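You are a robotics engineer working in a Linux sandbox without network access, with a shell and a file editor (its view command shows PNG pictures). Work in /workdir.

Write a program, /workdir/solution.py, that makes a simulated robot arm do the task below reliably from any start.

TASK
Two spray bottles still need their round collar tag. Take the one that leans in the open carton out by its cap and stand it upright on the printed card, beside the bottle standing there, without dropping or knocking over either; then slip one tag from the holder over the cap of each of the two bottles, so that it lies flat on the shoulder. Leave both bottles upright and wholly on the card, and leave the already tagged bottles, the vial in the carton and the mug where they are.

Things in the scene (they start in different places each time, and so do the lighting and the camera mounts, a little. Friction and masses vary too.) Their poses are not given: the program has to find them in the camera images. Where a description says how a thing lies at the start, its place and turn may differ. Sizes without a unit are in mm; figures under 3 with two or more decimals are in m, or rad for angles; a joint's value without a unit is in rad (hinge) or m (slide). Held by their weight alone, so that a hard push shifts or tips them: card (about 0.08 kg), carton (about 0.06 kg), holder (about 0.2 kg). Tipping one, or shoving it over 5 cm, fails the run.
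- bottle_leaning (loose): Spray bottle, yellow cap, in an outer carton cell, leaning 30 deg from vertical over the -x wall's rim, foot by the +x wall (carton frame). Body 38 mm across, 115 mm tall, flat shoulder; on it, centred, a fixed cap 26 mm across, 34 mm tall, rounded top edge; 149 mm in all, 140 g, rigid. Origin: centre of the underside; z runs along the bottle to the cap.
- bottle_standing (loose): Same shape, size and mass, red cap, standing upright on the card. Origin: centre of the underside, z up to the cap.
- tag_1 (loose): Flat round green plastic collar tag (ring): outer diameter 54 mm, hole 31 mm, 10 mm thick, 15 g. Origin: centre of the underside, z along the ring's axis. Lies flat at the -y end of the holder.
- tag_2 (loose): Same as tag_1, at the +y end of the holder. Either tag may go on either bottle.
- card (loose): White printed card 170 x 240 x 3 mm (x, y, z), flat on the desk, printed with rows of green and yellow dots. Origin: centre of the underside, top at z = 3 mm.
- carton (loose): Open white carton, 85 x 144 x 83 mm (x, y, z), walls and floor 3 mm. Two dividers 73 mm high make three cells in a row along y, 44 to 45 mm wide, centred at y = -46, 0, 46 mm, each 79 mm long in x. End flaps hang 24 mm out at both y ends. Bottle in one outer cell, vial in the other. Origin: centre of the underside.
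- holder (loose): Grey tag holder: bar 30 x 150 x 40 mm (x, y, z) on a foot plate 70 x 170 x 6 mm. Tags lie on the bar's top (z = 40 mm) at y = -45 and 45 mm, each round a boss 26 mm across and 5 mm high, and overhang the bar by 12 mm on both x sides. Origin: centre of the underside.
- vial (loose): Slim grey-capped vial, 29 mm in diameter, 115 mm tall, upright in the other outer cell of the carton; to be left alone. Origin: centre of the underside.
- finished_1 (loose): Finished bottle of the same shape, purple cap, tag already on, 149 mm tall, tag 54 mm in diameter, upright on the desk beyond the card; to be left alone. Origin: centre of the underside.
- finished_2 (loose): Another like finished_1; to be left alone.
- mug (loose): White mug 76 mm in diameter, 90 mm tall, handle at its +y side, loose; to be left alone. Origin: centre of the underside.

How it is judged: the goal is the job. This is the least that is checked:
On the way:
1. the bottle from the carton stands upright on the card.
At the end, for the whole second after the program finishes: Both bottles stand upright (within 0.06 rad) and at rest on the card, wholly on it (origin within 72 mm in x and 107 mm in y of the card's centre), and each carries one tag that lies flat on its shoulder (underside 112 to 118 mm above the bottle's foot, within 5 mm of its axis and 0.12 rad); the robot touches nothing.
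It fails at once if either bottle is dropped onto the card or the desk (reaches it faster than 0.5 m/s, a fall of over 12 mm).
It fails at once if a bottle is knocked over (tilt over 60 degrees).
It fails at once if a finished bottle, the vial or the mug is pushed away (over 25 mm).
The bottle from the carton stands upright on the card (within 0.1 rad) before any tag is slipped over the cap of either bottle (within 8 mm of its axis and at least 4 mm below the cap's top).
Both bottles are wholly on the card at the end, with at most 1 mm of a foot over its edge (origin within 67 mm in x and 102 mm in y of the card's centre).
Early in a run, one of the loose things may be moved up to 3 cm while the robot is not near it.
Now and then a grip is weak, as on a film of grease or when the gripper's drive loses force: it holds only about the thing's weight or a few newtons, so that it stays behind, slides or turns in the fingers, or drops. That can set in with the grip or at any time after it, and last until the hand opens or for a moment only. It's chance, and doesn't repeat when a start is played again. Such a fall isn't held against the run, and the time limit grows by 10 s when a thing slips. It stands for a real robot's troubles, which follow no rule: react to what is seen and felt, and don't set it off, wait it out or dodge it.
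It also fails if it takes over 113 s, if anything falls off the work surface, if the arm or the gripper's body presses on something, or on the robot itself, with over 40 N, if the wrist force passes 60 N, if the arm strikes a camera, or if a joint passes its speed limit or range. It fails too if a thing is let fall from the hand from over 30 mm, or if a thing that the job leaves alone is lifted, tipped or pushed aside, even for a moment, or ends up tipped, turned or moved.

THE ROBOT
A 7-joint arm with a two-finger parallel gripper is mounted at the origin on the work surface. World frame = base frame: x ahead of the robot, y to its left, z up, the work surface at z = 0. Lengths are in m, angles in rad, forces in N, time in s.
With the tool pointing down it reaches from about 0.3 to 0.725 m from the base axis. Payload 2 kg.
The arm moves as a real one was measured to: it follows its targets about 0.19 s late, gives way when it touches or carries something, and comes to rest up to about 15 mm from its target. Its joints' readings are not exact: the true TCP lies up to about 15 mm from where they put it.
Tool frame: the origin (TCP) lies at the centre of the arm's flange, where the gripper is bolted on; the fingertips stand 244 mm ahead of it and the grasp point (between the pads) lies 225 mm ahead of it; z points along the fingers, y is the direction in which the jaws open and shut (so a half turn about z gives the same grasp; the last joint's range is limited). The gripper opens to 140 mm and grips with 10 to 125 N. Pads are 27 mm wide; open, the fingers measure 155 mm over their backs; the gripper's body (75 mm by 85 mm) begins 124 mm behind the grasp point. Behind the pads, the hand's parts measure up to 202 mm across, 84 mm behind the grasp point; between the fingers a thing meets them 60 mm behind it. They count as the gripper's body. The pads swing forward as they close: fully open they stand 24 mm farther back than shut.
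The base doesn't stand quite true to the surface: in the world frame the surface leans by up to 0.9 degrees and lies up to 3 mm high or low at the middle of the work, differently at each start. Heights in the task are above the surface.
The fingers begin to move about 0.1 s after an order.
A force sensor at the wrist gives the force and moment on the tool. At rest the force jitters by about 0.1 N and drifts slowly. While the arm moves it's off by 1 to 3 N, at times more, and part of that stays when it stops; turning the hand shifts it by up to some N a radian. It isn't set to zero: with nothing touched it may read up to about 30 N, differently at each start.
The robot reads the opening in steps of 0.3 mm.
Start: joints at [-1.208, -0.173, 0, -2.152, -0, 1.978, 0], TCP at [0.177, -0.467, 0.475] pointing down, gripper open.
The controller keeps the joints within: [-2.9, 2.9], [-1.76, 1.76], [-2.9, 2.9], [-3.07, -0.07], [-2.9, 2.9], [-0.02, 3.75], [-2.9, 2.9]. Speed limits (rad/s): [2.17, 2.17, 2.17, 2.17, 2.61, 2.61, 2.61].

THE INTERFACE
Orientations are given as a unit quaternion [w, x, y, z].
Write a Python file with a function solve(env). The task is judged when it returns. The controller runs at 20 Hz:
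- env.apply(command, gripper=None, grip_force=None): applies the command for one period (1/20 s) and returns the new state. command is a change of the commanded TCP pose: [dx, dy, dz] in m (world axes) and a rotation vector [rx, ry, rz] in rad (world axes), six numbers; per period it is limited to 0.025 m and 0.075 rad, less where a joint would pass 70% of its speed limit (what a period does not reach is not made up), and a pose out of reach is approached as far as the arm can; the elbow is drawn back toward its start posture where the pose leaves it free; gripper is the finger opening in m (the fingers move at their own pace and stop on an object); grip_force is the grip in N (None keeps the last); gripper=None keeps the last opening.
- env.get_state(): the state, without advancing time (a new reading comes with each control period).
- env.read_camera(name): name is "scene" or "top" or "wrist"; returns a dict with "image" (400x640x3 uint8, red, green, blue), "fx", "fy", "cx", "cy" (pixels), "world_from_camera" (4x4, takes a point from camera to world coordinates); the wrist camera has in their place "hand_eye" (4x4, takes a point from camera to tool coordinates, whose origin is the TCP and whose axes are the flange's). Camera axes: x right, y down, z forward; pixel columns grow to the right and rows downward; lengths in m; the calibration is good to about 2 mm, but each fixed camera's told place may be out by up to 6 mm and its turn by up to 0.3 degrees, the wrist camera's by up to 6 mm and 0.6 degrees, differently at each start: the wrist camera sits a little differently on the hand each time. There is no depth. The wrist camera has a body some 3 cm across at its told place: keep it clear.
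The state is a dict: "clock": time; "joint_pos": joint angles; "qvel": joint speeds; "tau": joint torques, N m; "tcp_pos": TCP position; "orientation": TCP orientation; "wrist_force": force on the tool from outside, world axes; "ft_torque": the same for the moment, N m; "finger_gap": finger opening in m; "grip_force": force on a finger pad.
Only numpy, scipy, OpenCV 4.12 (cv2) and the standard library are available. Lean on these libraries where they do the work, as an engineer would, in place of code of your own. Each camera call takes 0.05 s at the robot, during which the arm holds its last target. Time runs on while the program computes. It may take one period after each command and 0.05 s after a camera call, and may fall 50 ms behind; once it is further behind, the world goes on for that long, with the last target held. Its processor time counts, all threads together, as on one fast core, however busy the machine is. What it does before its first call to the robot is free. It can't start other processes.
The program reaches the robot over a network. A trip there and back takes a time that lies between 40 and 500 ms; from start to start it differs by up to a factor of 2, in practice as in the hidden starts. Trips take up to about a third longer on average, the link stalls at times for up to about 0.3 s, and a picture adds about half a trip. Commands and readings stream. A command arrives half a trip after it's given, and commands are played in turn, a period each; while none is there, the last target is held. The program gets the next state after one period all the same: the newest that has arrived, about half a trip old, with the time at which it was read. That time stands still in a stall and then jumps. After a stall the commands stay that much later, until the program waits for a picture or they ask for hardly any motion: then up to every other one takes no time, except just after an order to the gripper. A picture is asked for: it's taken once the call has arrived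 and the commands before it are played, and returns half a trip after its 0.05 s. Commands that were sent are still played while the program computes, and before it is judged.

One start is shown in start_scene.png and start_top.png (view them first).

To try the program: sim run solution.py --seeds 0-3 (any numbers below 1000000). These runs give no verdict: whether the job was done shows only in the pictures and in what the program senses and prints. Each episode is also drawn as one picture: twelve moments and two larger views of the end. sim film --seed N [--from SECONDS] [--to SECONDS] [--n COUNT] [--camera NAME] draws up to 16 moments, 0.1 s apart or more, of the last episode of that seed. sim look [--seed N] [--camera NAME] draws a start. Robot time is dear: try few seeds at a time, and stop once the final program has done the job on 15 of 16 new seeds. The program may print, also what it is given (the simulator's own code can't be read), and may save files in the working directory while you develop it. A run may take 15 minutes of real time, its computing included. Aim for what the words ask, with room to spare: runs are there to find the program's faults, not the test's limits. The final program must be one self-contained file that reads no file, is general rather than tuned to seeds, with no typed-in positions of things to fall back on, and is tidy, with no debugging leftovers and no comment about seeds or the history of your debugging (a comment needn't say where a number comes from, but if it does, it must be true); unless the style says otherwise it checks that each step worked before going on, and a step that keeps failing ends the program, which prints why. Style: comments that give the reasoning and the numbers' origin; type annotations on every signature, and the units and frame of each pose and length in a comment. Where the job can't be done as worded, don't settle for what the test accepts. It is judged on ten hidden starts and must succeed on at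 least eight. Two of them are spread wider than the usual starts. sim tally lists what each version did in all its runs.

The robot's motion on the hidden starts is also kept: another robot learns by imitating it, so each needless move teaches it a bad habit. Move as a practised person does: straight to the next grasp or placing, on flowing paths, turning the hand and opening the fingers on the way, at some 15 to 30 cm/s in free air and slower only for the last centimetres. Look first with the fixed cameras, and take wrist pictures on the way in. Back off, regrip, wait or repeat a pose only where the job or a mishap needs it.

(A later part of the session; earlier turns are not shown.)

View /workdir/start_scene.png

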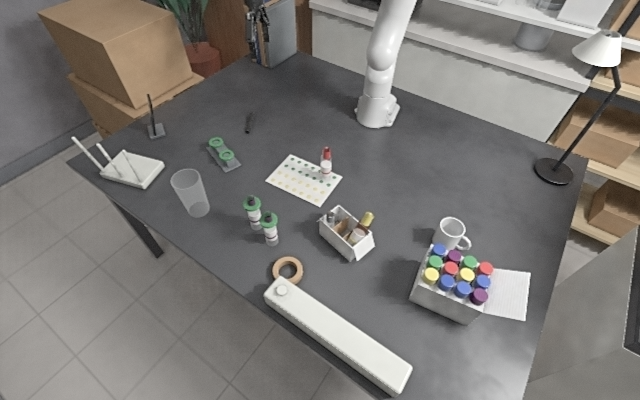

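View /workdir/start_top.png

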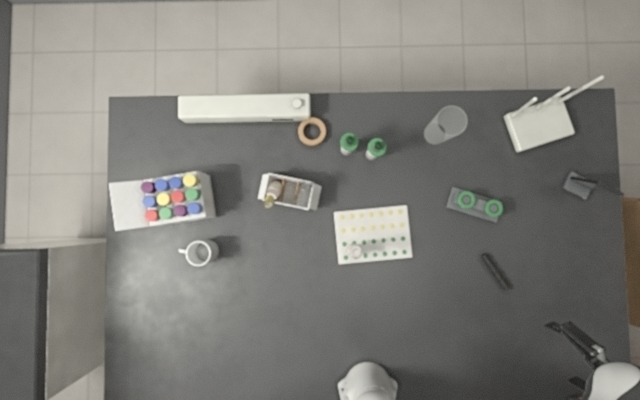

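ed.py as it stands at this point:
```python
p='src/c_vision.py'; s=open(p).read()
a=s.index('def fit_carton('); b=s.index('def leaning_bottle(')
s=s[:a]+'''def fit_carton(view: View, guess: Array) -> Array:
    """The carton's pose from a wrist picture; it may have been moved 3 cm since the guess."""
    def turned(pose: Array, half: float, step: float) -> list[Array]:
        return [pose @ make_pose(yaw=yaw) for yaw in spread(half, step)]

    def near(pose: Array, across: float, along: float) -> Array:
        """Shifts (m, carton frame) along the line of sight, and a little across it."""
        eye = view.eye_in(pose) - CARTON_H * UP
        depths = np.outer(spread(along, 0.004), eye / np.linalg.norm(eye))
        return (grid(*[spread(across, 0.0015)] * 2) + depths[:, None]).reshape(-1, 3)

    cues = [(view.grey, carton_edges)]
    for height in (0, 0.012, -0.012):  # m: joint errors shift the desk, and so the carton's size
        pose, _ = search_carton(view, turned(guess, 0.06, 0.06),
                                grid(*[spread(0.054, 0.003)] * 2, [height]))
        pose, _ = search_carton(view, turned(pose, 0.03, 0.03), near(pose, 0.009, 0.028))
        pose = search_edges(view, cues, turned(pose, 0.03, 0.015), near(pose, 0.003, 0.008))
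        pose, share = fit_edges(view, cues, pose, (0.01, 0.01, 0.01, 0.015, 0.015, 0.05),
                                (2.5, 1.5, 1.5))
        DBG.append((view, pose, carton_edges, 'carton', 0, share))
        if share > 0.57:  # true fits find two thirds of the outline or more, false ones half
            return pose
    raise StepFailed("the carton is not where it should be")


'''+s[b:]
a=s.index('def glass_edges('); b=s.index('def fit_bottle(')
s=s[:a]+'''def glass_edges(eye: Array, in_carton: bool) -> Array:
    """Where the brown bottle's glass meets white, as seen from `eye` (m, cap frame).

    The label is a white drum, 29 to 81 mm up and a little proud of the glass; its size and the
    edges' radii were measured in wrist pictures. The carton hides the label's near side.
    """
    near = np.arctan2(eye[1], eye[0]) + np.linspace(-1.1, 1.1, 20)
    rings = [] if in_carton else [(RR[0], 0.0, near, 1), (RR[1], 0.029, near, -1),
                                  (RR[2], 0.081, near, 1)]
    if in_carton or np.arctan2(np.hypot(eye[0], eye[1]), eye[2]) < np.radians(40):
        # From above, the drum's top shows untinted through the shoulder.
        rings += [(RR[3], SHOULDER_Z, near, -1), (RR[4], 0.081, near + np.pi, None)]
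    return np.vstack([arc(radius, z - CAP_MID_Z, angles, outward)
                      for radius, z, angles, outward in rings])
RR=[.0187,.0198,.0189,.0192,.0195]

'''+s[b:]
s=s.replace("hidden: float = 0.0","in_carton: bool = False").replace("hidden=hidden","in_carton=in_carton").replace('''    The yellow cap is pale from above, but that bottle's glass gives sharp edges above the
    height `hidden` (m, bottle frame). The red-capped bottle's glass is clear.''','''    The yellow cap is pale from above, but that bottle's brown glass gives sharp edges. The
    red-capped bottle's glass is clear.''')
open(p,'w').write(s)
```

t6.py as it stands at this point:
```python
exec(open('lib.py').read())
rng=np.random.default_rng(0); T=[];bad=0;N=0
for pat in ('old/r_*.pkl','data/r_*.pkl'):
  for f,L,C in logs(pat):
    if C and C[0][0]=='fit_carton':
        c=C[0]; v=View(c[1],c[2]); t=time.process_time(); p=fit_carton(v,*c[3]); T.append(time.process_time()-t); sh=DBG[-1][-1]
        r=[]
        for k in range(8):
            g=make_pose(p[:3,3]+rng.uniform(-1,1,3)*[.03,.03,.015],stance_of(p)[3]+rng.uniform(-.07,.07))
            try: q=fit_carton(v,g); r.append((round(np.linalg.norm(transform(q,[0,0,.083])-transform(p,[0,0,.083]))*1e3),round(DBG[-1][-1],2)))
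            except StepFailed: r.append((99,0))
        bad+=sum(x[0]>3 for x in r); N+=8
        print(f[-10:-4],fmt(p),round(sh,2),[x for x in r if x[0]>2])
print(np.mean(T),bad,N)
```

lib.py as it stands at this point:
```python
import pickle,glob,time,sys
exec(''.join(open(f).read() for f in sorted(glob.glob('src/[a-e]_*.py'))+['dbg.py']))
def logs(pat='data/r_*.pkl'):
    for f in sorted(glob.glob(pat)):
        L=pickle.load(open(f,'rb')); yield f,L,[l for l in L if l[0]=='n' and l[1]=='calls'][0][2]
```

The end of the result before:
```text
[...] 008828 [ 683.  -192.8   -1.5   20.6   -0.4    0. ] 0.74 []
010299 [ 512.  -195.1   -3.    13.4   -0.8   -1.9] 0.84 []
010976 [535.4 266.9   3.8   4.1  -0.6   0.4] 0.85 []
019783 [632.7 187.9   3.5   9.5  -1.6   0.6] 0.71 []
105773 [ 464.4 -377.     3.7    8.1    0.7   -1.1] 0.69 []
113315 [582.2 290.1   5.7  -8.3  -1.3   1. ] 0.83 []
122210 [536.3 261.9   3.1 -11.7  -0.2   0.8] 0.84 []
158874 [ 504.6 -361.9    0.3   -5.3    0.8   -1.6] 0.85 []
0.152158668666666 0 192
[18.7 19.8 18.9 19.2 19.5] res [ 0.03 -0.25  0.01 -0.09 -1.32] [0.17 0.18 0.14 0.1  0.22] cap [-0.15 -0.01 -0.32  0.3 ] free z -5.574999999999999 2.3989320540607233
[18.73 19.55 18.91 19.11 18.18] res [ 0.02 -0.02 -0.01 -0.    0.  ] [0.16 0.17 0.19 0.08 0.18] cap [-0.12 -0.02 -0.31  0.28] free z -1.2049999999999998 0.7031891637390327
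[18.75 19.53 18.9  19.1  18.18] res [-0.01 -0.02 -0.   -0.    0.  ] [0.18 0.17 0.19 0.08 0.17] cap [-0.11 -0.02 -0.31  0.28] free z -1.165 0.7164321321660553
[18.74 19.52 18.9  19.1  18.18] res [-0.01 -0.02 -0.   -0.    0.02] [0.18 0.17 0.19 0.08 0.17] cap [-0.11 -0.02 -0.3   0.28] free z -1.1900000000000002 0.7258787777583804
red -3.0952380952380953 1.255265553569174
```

```bash
cd /workdir; cat > ed.py <<'E'
p='src/c_vision.py'; s=open(p).read()
s=s.replace('''    rings = [] if in_carton else [(RR[0], 0.0, near, 1), (RR[1], 0.029, near, -1),
                                  (RR[2], 0.081, near, 1)]''','''    rings = [] if in_carton else [(0.0187, 0.0, near, 1), (0.0195, 0.029, near, -1),
                                  (0.0189, 0.081, near, 1)]''').replace("RR[3]","0.0191").replace("RR[4]","0.0182").replace("RR=[.0187,.0198,.0189,.0192,.0195]\n","\n").replace("\n\n\n\ndef fit_bottle","\n\n\ndef fit_bottle")
open(p,'w').write(s)
E
python ed.py; cat > t8.py <<'E'
exec(open('lib.py').read())
for pat in ('old/r_*.pkl','data/r_*.pkl'):
  for f,L,C in logs(pat):
    if len(C)>2 and C[0][0]=='fit_carton' and C[2][0]=='fit_bottle' and C[1][4] is not None and C[2][4] is not None:
        c=C[0]; v=View(c[1],c[2]); car=fit_carton(v,*c[3]); cell=np.sign((np.linalg.inv(car)@C[1][4])[1,3])*CELL_Y
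        g=car@leaning_bottle(cell); sh=grid(*[spread(0.008, 0.001)] * 2)
        q=fit_bottle(v,'yellow',[g],sh,(0.004,0.004,0.02,0.03,0.02,0.01),True); share=DBG[-1][-1]
        # hand when the fingers were told to shut, and at the held picture
        st=[l for l in L if l[0]=='a' and l[2]==0.0][0][3]; H0=hand_of(st)
        W=[l for l in L if l[0]=='c' and l[1]=='wrist']; mount=calibrate_wrist(W[0][2],W[0][3]['finger_gap'])
        c=C[2]; v2=View(c[1],mount)
        cap=make_pose((0,0,-.01)); 
        h=fit_bottle(v2,'yellow',[cap @ make_pose(pitch=pitch) @ CAP_FROM_BOTTLE for pitch in spread(0.3, 0.03)],grid(spread(0.008, 0.001), [0], np.arange(-0.021, 0.0185, 0.003)),(0.003, 0.001, 0.005, 0.01, 0.04, 0.01))
        print(f[-10:-4],'free-nominal',fmt(np.linalg.inv(g@BOTTLE_FROM_CAP)@q@BOTTLE_FROM_CAP),round(share,2),'pred carton',fmt(np.linalg.inv(H0)@g@BOTTLE_FROM_CAP)[:3],'pred free',fmt(np.linalg.inv(H0)@q@BOTTLE_FROM_CAP)[:3],'held',fmt(h@BOTTLE_FROM_CAP),round(DBG[-1][-1],2))
E
python t8.py
```

```text
880401 free-nominal [-0.2  0.7  0.9 -0.   0.1 -0.5] 0.72 pred carton [ 0.5 -2.  -8.7] pred free [ 0.3 -1.3 -7.7] held [ 2.6 -0.3 -7.   0.   0.3  0.5] 0.68
883853 free-nominal [ 0.1  0.4 -3.4  0.  -0.7 -0.5] 0.82 pred carton [ 1.  -1.2 -4.8] pred free [ 1.1 -0.9 -8.2] held [ 2.4  0.  -5.4  0.  -0.5 -0. ] 0.72
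887572 free-nominal [-1.1  0.6  2.6  0.  -0.3 -0. ] 0.79 pred carton [ 1.7 -1.5 -7.8] pred free [ 0.6 -0.9 -5.2] held [ 0.   0.2 -6.  -0.  -0.1 -0.7] 0.74
411668 free-nominal [-0.9  0.9  2.5  0.  -0.6 -0.2] 0.74 pred carton [ 2.3 -1.1 -9.6] pred free [ 1.4 -0.1 -7. ] held [ -0.9  -0.3 -10.6  -0.    1.   -0.4] 0.69
412828 free-nominal [-2.4  0.9  8.1  0.  -0.  -0.2] 0.8 pred carton [  1.9  -0.4 -38.9] pred free [ -0.4   0.3 -30.7] held [  2.7  -0.2 -16.4  -0.    0.2   0.5] 0.76
422885 free-nominal [-2.2  0.6  8.9 -0.  -0.1  0.1] 0.63 pred carton [ 1.3  0.6 -7.4] pred free [-1.   1.2  1.6] held [ 0.8 -0.9 -9.4 -0.   0.  -0.1] 0.76
423073 free-nominal [-0.1  0.2  0.2  0.  -0.1  0.1] 0.74 pred carton [ 0.5 -1.2 -7.3] pred free [ 0.4 -1.1 -7. ] held [-0.  -0.3 -9.2 -0.   0.1 -0.6] 0.72
501176 free-nominal [-0.6  0.3  1.3  0.  -0.4 -0.1] 0.77 pred carton [ 2.1 -1.2 -9. ] pred free [ 1.5 -0.8 -7.7] held [ -1.1  -0.3 -13.2  -0.    0.2   0.3] 0.74
502429 free-nominal [-0.5 -0.2 -0.2 -0.  -0.3  0.5] 0.88 pred carton [  2.7   1.2 -10.5] pred free [  2.2   1.  -10.8] held [  0.5  -0.3 -11.4  -0.    0.1  -0.6] 0.76
974717 free-nominal [-0.2  0.3  0.3  0.  -0.  -0.2] 0.72 pred carton [  3.5  -2.5 -18.1] pred free [  3.3  -2.2 -17.8] held [  3.5  -0.5 -22.5  -0.    0.2   0.3] 0.76
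Traceback (most recent call last):
  File "/workdir/t8.py", line 13, in <module>
    h=fit_bottle(v2,'yellow',[cap @ make_pose(pitch=pitch) @ CAP_FROM_BOTTLE for pitch in spread(0.3, 0.03)],grid(spread(0.008, 0.001), [0], np.arange(-0.021, 0.0185, 0.003)),(0.003, 0.001, 0.005, 0.01, 0.04, 0.01))
  File "<string>", line 701, in fit_bottle
StepFailed: the yellow-capped bottle is not where it should be
```

```bash
cd /workdir; cat > t9.py <<'E'
exec(open('lib.py').read())
inv=np.linalg.inv
for pat in ('old/r_179922*.pkl','data/r_*.pkl'):
  for f,L,C in logs(pat):
    W=[l for l in L if l[0]=='c' and l[1]=='wrist']; mount=calibrate_wrist(W[0][2],W[0][3]['finger_gap'])
    feet={}
    for i,c in enumerate(C):
        if c[0]=='fit_card' and c[4] is not None: card=c[4]
        if c[0]=='fit_bottle' and i>2 and c[4] is not None and len(c[3][1])==1 and 'card' in dir(): feet[c[3][0]]=np.r_[transform(inv(card),transform(c[4],[0,0,CAP_MID_Z]))[:2],CARD_H]
        if c[0]=='fit_card' and C[i-1][0]=='fit_tag' and C[i-1][4] is not None and c[4] is not None and C[i-1][1]['image'] is c[1]['image'] and feet:
            tag=C[i-1][4]; hand=c[2]@inv(mount); held=inv(hand)@tag
            col=min(feet,key=lambda k:np.linalg.norm((transform(card,feet[k])-tag[:3,3])[:2])); B=card@make_pose(feet[col])
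            k=[j for j,l in enumerate(L) if l[0]=='c' and l[2]['image'] is c[1]['image']][0]
            A=[]
            for l in L[k+1:]:
                if l[0]!='a' or l[2] is not None: break
                A.append(l[3])
            if len(A)<5: continue
            P=np.array([(inv(B)@hand_of(s)@held)[:3,3] for s in A])*1e3; F=np.array([s['wrist_force'][2] for s in A]); F-=F[0]
            o=''
            for z in (160,154,150,146,140,125):
                j=np.argmax(P[:,2]<z) if P[:,2].min()<z else None
                o+=' |%5.1f %5.1f'%tuple(P[j,:2]) if j is not None else ' |   -     - '
            d=''
            if col=='yellow':
                v=View(c[1],c[2])
                q,sh=fit_edges(v,[(v.grey,lambda e:glass_edges(e,False)[:60])],B@BOTTLE_FROM_CAP,(.005,.005,.0001,.001,.001,.01),(3,2,1.5)); d=str(fmt(inv(B)@q)[:2])+'%.2f'%sh
            print(f[-10:-4],col[:3],'%4.0f'%fmt(hand)[3],'start %5.1f %5.1f %5.0f'%tuple((inv(B)@tag)[:3,3]*1e3),o,'F %.0f'%F[P[:,2]>135].max(),'end z %.0f'%P[-1,2],'%.1fs'%(A[-1]['clock']-A[0]['clock']),d)
E
python t9.py
```

```text
135209 yel   91 start  -1.2   2.2   251  | -0.2  -0.1 | -0.2  -0.2 |  1.8   0.1 |  1.1   0.2 | -0.1   0.3 | -0.4   0.3 F 6 end z 123 3.8s [0.1 0. ]0.88
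135209 red   97 start  -2.1   6.1   238  |  3.3  -2.3 |  2.8  -2.5 |  2.9  -2.7 |  2.8  -2.7 |  2.7  -2.8 |  2.6  -2.8 F 1 end z 114 3.0s 
461162 yel -106 start   2.6   5.0   174  |  0.4  -2.6 |  0.2  -2.6 |  0.1  -2.0 |  0.0  -1.3 | -0.1  -0.5 | -0.1   0.1 F 1 end z 115 2.0s [-0.1 -2.6]0.98
461162 red -106 start  -0.1   2.4   174  | -0.2  -2.9 | -0.4  -2.8 | -0.4  -2.2 |  0.2  -1.7 | -0.1  -0.7 | -0.3  -0.4 F 3 end z 113 2.0s 
008828 yel   82 start  -0.3   1.2   176  | -4.4   3.2 | -4.1   2.6 |  1.9   0.5 |  2.0   0.4 |  1.9   0.2 |  1.4   0.1 F 1 end z 114 3.4s [ 0. -0.]0.95
008828 red  103 start  -1.6   0.4   167  | -1.3   2.5 | -0.0   0.7 |  0.6   0.7 |  0.6   0.6 |  0.7   0.4 |  0.6   0.1 F 1 end z 114 3.3s 
010299 red  101 start  -0.9   4.3   171  | -0.4   2.5 |  0.0   0.8 |  0.4   0.7 |  0.4   0.5 |  0.4   0.4 |  0.2   0.1 F 1 end z 115 3.0s 
010299 yel   97 start  -2.0  -1.9   171  | -1.9   2.0 | -1.6   1.8 |  1.0   0.6 |  1.2   0.5 |  1.3   0.4 |  0.9   0.3 F 1 end z 114 2.9s [-0.2  0.2]0.93
010976 yel  -93 start  -1.2   2.6   175  |  0.9  -2.3 |  0.8  -2.2 |  0.6  -2.0 |  0.5  -1.8 |  0.3  -1.3 |  0.1  -0.7 F 1 end z 115 2.1s [-0.1 -0.3]0.97
010976 red  -93 start  -1.2   2.0   173  |  0.1  -0.9 | -0.3  -0.6 | -0.5  -0.6 | -0.6  -0.5 | -0.5  -0.5 | -0.3  -0.4 F 1 end z 114 2.0s 
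019783 yel   81 start   0.9   1.0   175  | -0.4   0.8 |  0.1   0.4 |  0.2   0.1 |  0.3  -0.1 |  0.5  -0.3 |  0.3  -0.4 F 1 end z 117 2.2s [-0.4 -0.1]0.92
019783 red   81 start   1.1   2.9   176  | -0.3   0.6 | -0.5   0.4 |  0.0  -0.4 | -0.1  -0.6 | -0.2  -0.8 | -0.0  -0.5 F 2 end z 115 2.4s 
105773 yel  -71 start  -1.1   3.2   174  | -0.3  -1.5 |  0.1  -1.1 |  0.5  -0.6 |  0.2  -0.2 |  0.2  -0.2 |  0.2  -0.1 F 1 end z 114 2.5s [-0.6 -0.6]0.93
105773 red  -66 start  -2.8   1.7   175  |  0.5  -1.5 |  0.3  -1.6 |  0.6  -0.7 |  0.4  -0.5 |  0.2  -0.2 |  0.0  -0.1 F 1 end z 114 2.3s 
113315 red  -98 start  -2.8   1.5   171  |  1.3  -1.7 |  1.2  -1.6 |  1.2  -1.4 |  0.8  -1.3 |  0.5  -1.1 |  0.2  -0.9 F 1 end z 114 2.2s 
113315 yel  -98 start  -2.7   3.0   171  |  0.7  -1.5 |  1.1  -1.6 |  1.1  -1.5 |  0.9  -1.5 |  0.4  -1.2 | -0.1  -0.9 F 1 end z 110 3.7s [-0.1 -0.4]0.93
122210 red   78 start  -4.1   2.1   169  | -0.5   1.1 | -1.3   1.2 |  1.0  -0.1 |  1.5  -0.4 |  1.7  -0.6 |  1.8  -0.8 F 1 end z 114 2.4s 
122210 yel   78 start  -3.4   1.9   171  | -0.7   0.2 | -2.2  -0.0 |  0.2  -0.7 |  0.9  -0.7 |   -     -  |   -     -  F 17 end z 151 4.2s [-0.9  0.2]0.92
158874 yel  -78 start  -3.1  -2.0   168  | -0.0  -0.0 |  1.4   0.7 |  1.8   0.8 |  1.8   0.9 |  1.8   1.0 |  1.1   1.2 F 1 end z 114 3.4s [ 0.1 -0. ]0.97
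158874 red  -83 start  -2.2  -1.6   173  |  0.2  -0.6 |  0.2  -0.6 |  0.5   0.6 |  0.4   0.6 |  0.3   0.7 |  0.0   0.5 F 1 end z 115 2.3s
```

```bash
cd /workdir; cat > t10.py <<'E'
exec(open('lib.py').read())
inv=np.linalg.inv
for pat in ('data/r_*.pkl',):
  for f,L,C in logs(pat):
    W=[l for l in L if l[0]=='c' and l[1]=='wrist']; mount=calibrate_wrist(W[0][2],W[0][3]['finger_gap'])
    for k,w in enumerate(W):
        if .049<w[3]['finger_gap']<.054:
            v=View(w[2],mount); g=make_pose((0,0,-.006))
            t=fit_tag(v,[g@make_pose(pitch=p) for p in spread(.6,.2)],grid(spread(0.012, 0.001), [0], spread(0.012, 0.006)),(0.005, 0.003, 0.006, 0.05, 0.1, 0.01))
            t2=fit_tag(v,[g],grid(spread(0.012, 0.001), [0], spread(0.012, 0.006)),(0.005, 0.001, 0.006, 0.01, 0.02, 0.01)); DBG.pop()
            print(f[-10:-4],k,fmt(t),np.round(DBG[-1][-2:],2),fmt(t2),round(w[3]['grip_force']),round(w[3]['finger_gap']*1e3,1))
sheet(DBG[-8:],n=4,k=4,h=60)
E
python t10.py
```

View /workdir/pics/z.png

```text
008828 5 [  6.3   0.1 -10.4   0.5 -39.6  -3.2] [0.23 0.81] [ 2.3  0.3 -8.7  0.  -2.1 -0.5] 40 51.8
008828 8 [  5.    0.1 -13.3   0.   -5.5   0.1] [0.21 0.65] [  4.4   0.2 -12.5  -0.   -2.8  -0. ] 40 50.6
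010299 5 [  9.4   0.1 -14.9   0.1 -41.5  -1.1] [0.22 0.85] [  4.2   0.  -10.8  -0.   -1.5   0.3] 40 50.6
010299 8 [  4.4   0.  -12.2   0.5 -10.    2.2] [0.22 0.67] [ 2.6  0.2 -8.5  0.  -1.3 -0.1] 40 51.5
010976 5 [  2.2  -0.2  -5.9   0.3 -40.4  -4.9] [0.21 0.81] [-0.6  0.1 -5.9  0.  -1.7 -0.2] 40 50.9
010976 8 [  3.5  -0.5  -9.6   0.3 -38.6  -5.7] [0.22 0.78] [ 0.4 -0.2 -8.6 -0.  -0.  -0.7] 40 50.9
019783 5 [ 0.3  0.1 -9.5  0.  -3.2 -0.7] [0.21 0.79] [-0.1  0.2 -8.6  0.  -1.7 -0.4] 40 50.9
019783 8 [ 1.   0.  -9.5 -0.  -5.5 -0. ] [0.22 0.81] [ 0.5  0.  -8.9  0.  -3.5 -0.3] 40 50.9
105773 5 [  1.1  -0.6 -10.1   0.5 -37.2  -3.4] [0.23 0.86] [-1.9 -0.2 -9.1 -0.  -0.2  0.1] 40 50.9
105773 8 [-1.2 -0.3 -7.7 -0.  -1.6 -0.6] [0.22 0.9 ] [-1.5 -0.3 -7.2 -0.  -0.8 -0.2] 41 50.9
113315 5 [-0.4  0.1 -7.8 -0.1 -2.6 -1.6] [0.18 0.83] [-0.8  0.2 -7.2  0.  -1.9 -0.5] 40 50.9
113315 8 [  0.7  -0.  -10.9   0.   -2.   -1. ] [0.2  0.85] [  0.6   0.  -10.7   0.   -1.7  -0.2] 8 52.1
122210 5 [ 3.   0.2 -9.7 -0.  -3.5  0.3] [0.2  0.74] [ 2.7  0.2 -9.3  0.  -2.4 -0.1] 40 50.9
122210 8 [  1.2  -0.3 -11.2   0.   -1.4  -1.8] [0.2  0.76] [  1.   -0.1 -10.7   0.   -1.3  -0.7] 4 52.5
122210 9 [  1.9  -0.2 -10.6   0.1  -6.6  -1. ] [0.21 0.82] [ 1.4 -0.1 -9.9  0.  -4.7 -0.4] 41 50.9
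122210 10 [  2.3   0.  -10.9   0.1  -8.5   0.7] [0.17 0.72] [ 1.2  0.  -9.5  0.  -3.8 -0.4] 41 50.9
122210 11 [  2.1   0.1 -10.6   0.   -8.6   0.7] [0.17 0.71] [ 1.1  0.1 -9.2  0.  -3.7 -0.5] 41 50.9
158874 9 [ -1.1  -0.6 -12.9   0.   -1.   -1.2] [0.23 0.79] [ -1.3  -0.4 -12.5  -0.   -0.2  -0.2] 41 50.6
158874 12 [-1.8 -0.3 -7.4 -0.  -1.1  0.3] [0.22 0.75] [-1.9 -0.3 -7.1  0.  -0.9  0.1] 41 50.9
```

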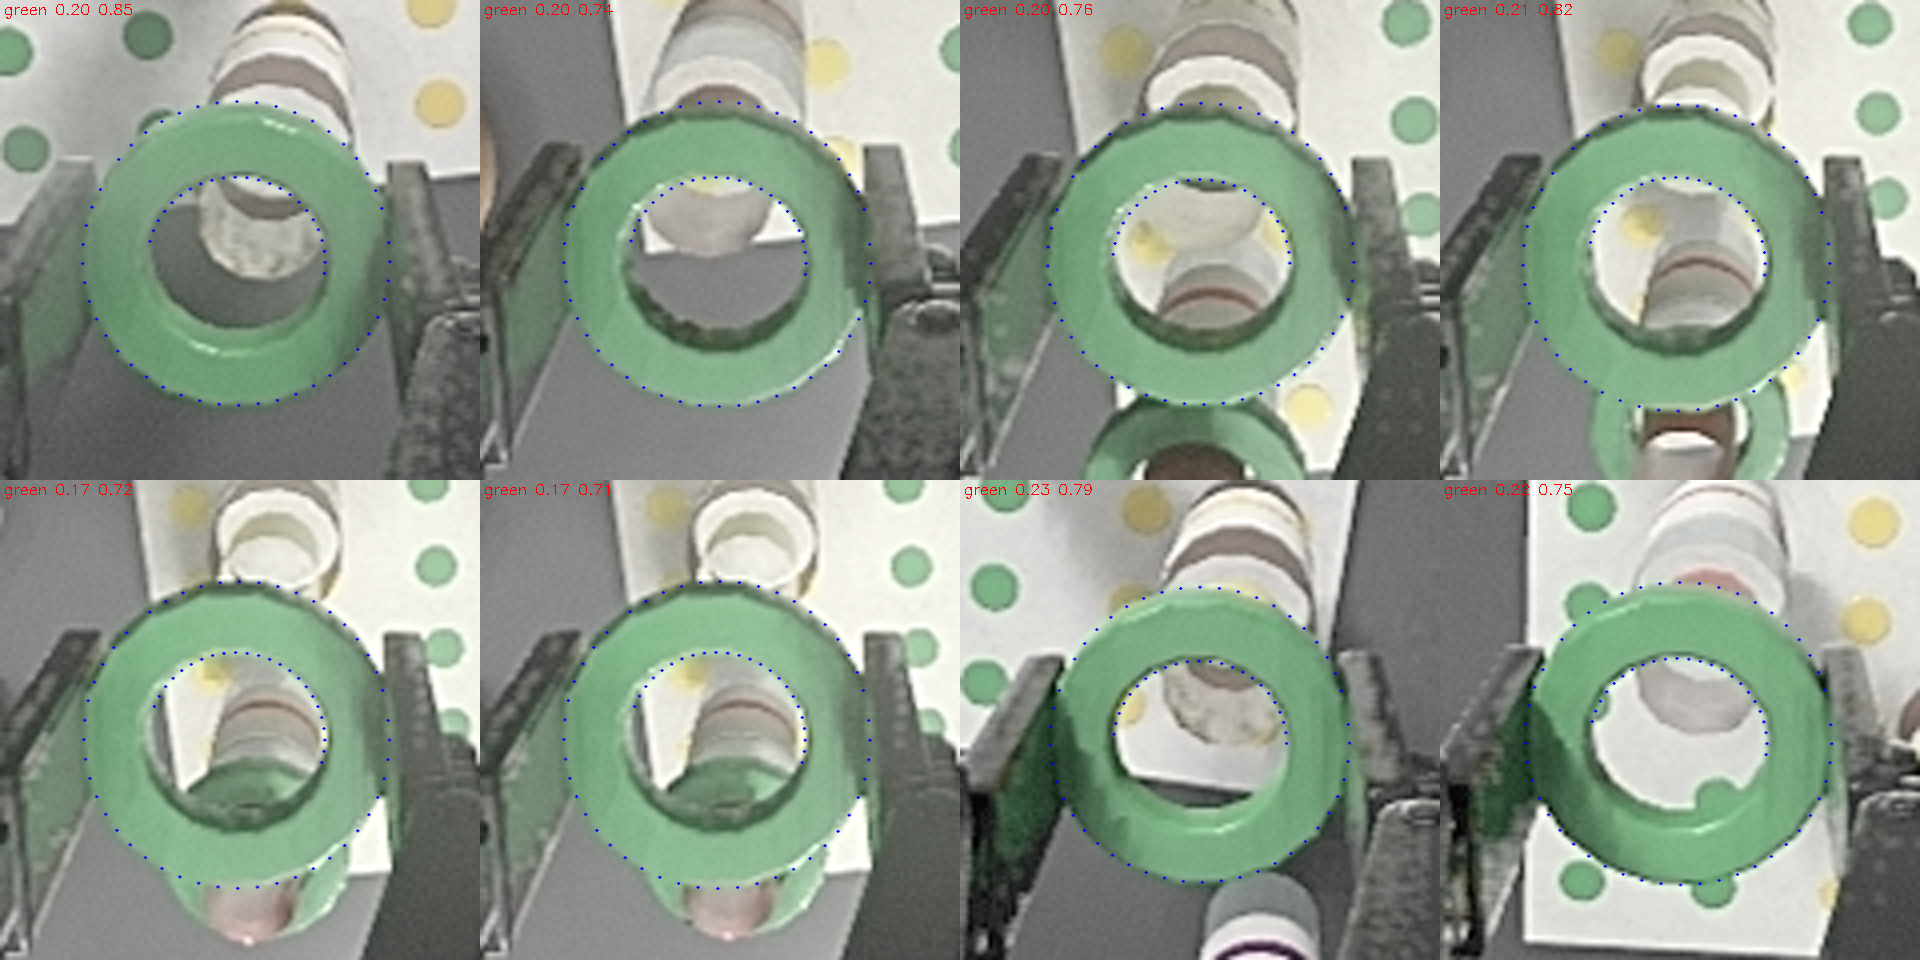

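```bash
cd /workdir; cat > t11.py <<'E'
exec(open('lib.py').read())
inv=np.linalg.inv
for pat in ('old/r_*.pkl','data/r_*.pkl'):
  for f,L,C in logs(pat):
    foot=None
    for i,c in enumerate(C):
        if c[0]=='fit_bottle' and i>2 and c[3][0]=='yellow' and C[i-1][0]=='fit_card' and C[i-1][4] is not None and c[4] is not None and len(c[3][1])==1:
            v=View(c[1],c[2]); card=fit_card(v,C[i-1][4],.028); g=card@make_pose(np.r_[transform(inv(card),c[4][:3,3])[:2],CARD_H])
            p=fit_bottle(v,'yellow',[g],*c[3][2:4]); foot=np.r_[transform(inv(card),transform(p,[0,0,CAP_MID_Z]))[:2],CARD_H]; B=card@make_pose(foot)
            q=fit_bottle(v,'yellow',[B],np.zeros((1,3)),(.005,.005,.0003,.02,.02,.01))
            print(f[-10:-4],'stand top',transform(inv(B)@q,[0,0,.149])[:2]*1e3,'foot',(inv(B)@q)[:2,3]*1e3); DBG.clear() if 0 else DBG.pop(); DBG.pop()
        if foot is not None and c[0]=='fit_card' and C[i-1][0]=='fit_tag' and C[i-1][4] is not None and c[4] is not None and C[i-1][1]['image'] is c[1]['image']:
            v=View(c[1],c[2]); card=fit_card(v,c[4],.028); B=card@make_pose(foot); tag=C[i-1][4]
            if np.linalg.norm((inv(B)@tag)[:2,3])>.02: continue
            cap=B@BOTTLE_FROM_CAP
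            def vis(fn):
                def g(e):
                    E=fn(e); hue=sample(cv2.dilate(v.hue('green'),np.ones((7,7))),v.project(transform(cap,E[:,:3]))); return E[hue<.1]
                return g
            cues=[(v.grey,vis(partial(glass_edges,in_carton=False))),(v.yellow,vis(cap_edges))]
            q,sh=fit_edges(v,cues,cap,(.005,.005,.0003,.02,.02,.01),(3,2,1.5)); DBG.append((v,q,lambda e,E=np.vstack([c[1](v.eye_in(q)) for c in cues]):E,'y',0,sh)); q=q@CAP_FROM_BOTTLE
            print('                                                 hover top',transform(inv(B)@q,[0,0,.149])[:2]*1e3,'foot',(inv(B)@q)[:2,3]*1e3,round(sh,2),round((inv(B)@tag)[2,3]*1e3))
sheet(DBG[-12:],n=4,k=4,h=55)
E
python t11.py
```

View /workdir/pics/z.png

```text
880401 stand top [-0.06 -0.  ] foot [0.26 0.01]
                                                 hover top [0.12 0.01] foot [ 0.24 -0.41] 0.99 192
883853 stand top [-0.09 -0.06] foot [0.46 0.36]
                                                 hover top [-0.1   0.49] foot [0.04 0.58] 0.93 195
887572 stand top [-0.06 -0.02] foot [0.19 0.08]
                                                 hover top [-0.02 -0.08] foot [-0.   -0.23] 0.94 194
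411668 stand top [ 0.01 -0.09] foot [0.01 0.22]
                                                 hover top [-0.22 -0.23] foot [-0.21 -0.12] 0.91 193
412828 stand top [-0.14  0.04] foot [ 0.6  -0.16]
                                                 hover top [ 0.18 -0.57] foot [ 0.43 -0.38] 0.84 187
422885 stand top [ 0.03 -0.09] foot [-0.23  0.29]
                                                 hover top [0.16 0.24] foot [-0.61  0.05] 0.93 196
423073 stand top [ 0.05 -0.05] foot [-0.2   0.31]
                                                 hover top [-0.45  0.26] foot [-0.25  0.59] 0.97 185
501176 stand top [-0.06 -0.12] foot [0.25 0.44]
                                                 hover top [-0.79  0.62] foot [0.22 0.19] 0.98 187
502429 stand top [-0.02 -0.09] foot [0.06 0.37]
                                                 hover top [-0.43 -0.04] foot [-0.07  0.16] 0.89 194
974717 stand top [ 0.05 -0.08] foot [-0.01  0.24]
                                                 hover top [0.15 0.82] foot [-0.1   0.64] 0.95 189
135209 stand top [-0.06 -0.03] foot [0.2  0.18]
                                                 hover top [-0.53  0.35] foot [0.09 0.36] 0.78 251
135209 stand top [-0.17 -0.02] foot [0.37 0.14]
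461162 stand top [0.42 2.19] foot [-0.06 -1.57]
                                                 hover top [ 0.52 -0.63] foot [-0.03 -1.28] 0.99 174
835753 stand top [0.28 0.28] foot [-0.07 -0.61]
008828 stand top [-0.01  0.01] foot [ 0.08 -0.07]
                                                 hover top [-0.35  0.26] foot [-0.01  0.1 ] 0.89 176
010299 stand top [ 0.01 -0.05] foot [-0.03  0.21]
                                                 hover top [-0.13  0.11] foot [-0.33  0.45] 0.93 171
010976 stand top [-0.05 -0.03] foot [0.22 0.11]
                                                 hover top [-0.21  0.03] foot [ 0.15 -0.54] 0.96 175
019783 stand top [ 0.   -0.03] foot [-0.04  0.12]
                                                 hover top [-0.4   0.08] foot [-0.26  0.33] 0.92 175
105773 stand top [0.08 0.12] foot [-0.36 -0.41]
                                                 hover top [-0.68 -0.16] foot [-0.41 -0.69] 0.89 174
113315 stand top [-0.02  0.02] foot [0.23 0.01]
                                                 hover top [ 0.11 -0.09] foot [-0.2  -0.36] 0.96 171
122210 stand top [ 0.07 -0.02] foot [-0.36  0.14]
                                                 hover top [-1.57  0.06] foot [-0.6   0.43] 0.82 171
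158874 stand top [ 0.07 -0.08] foot [-0.15  0.15]
                                                 hover top [ 0.49 -0.01] foot [-0.04 -0.13] 0.95 168
```

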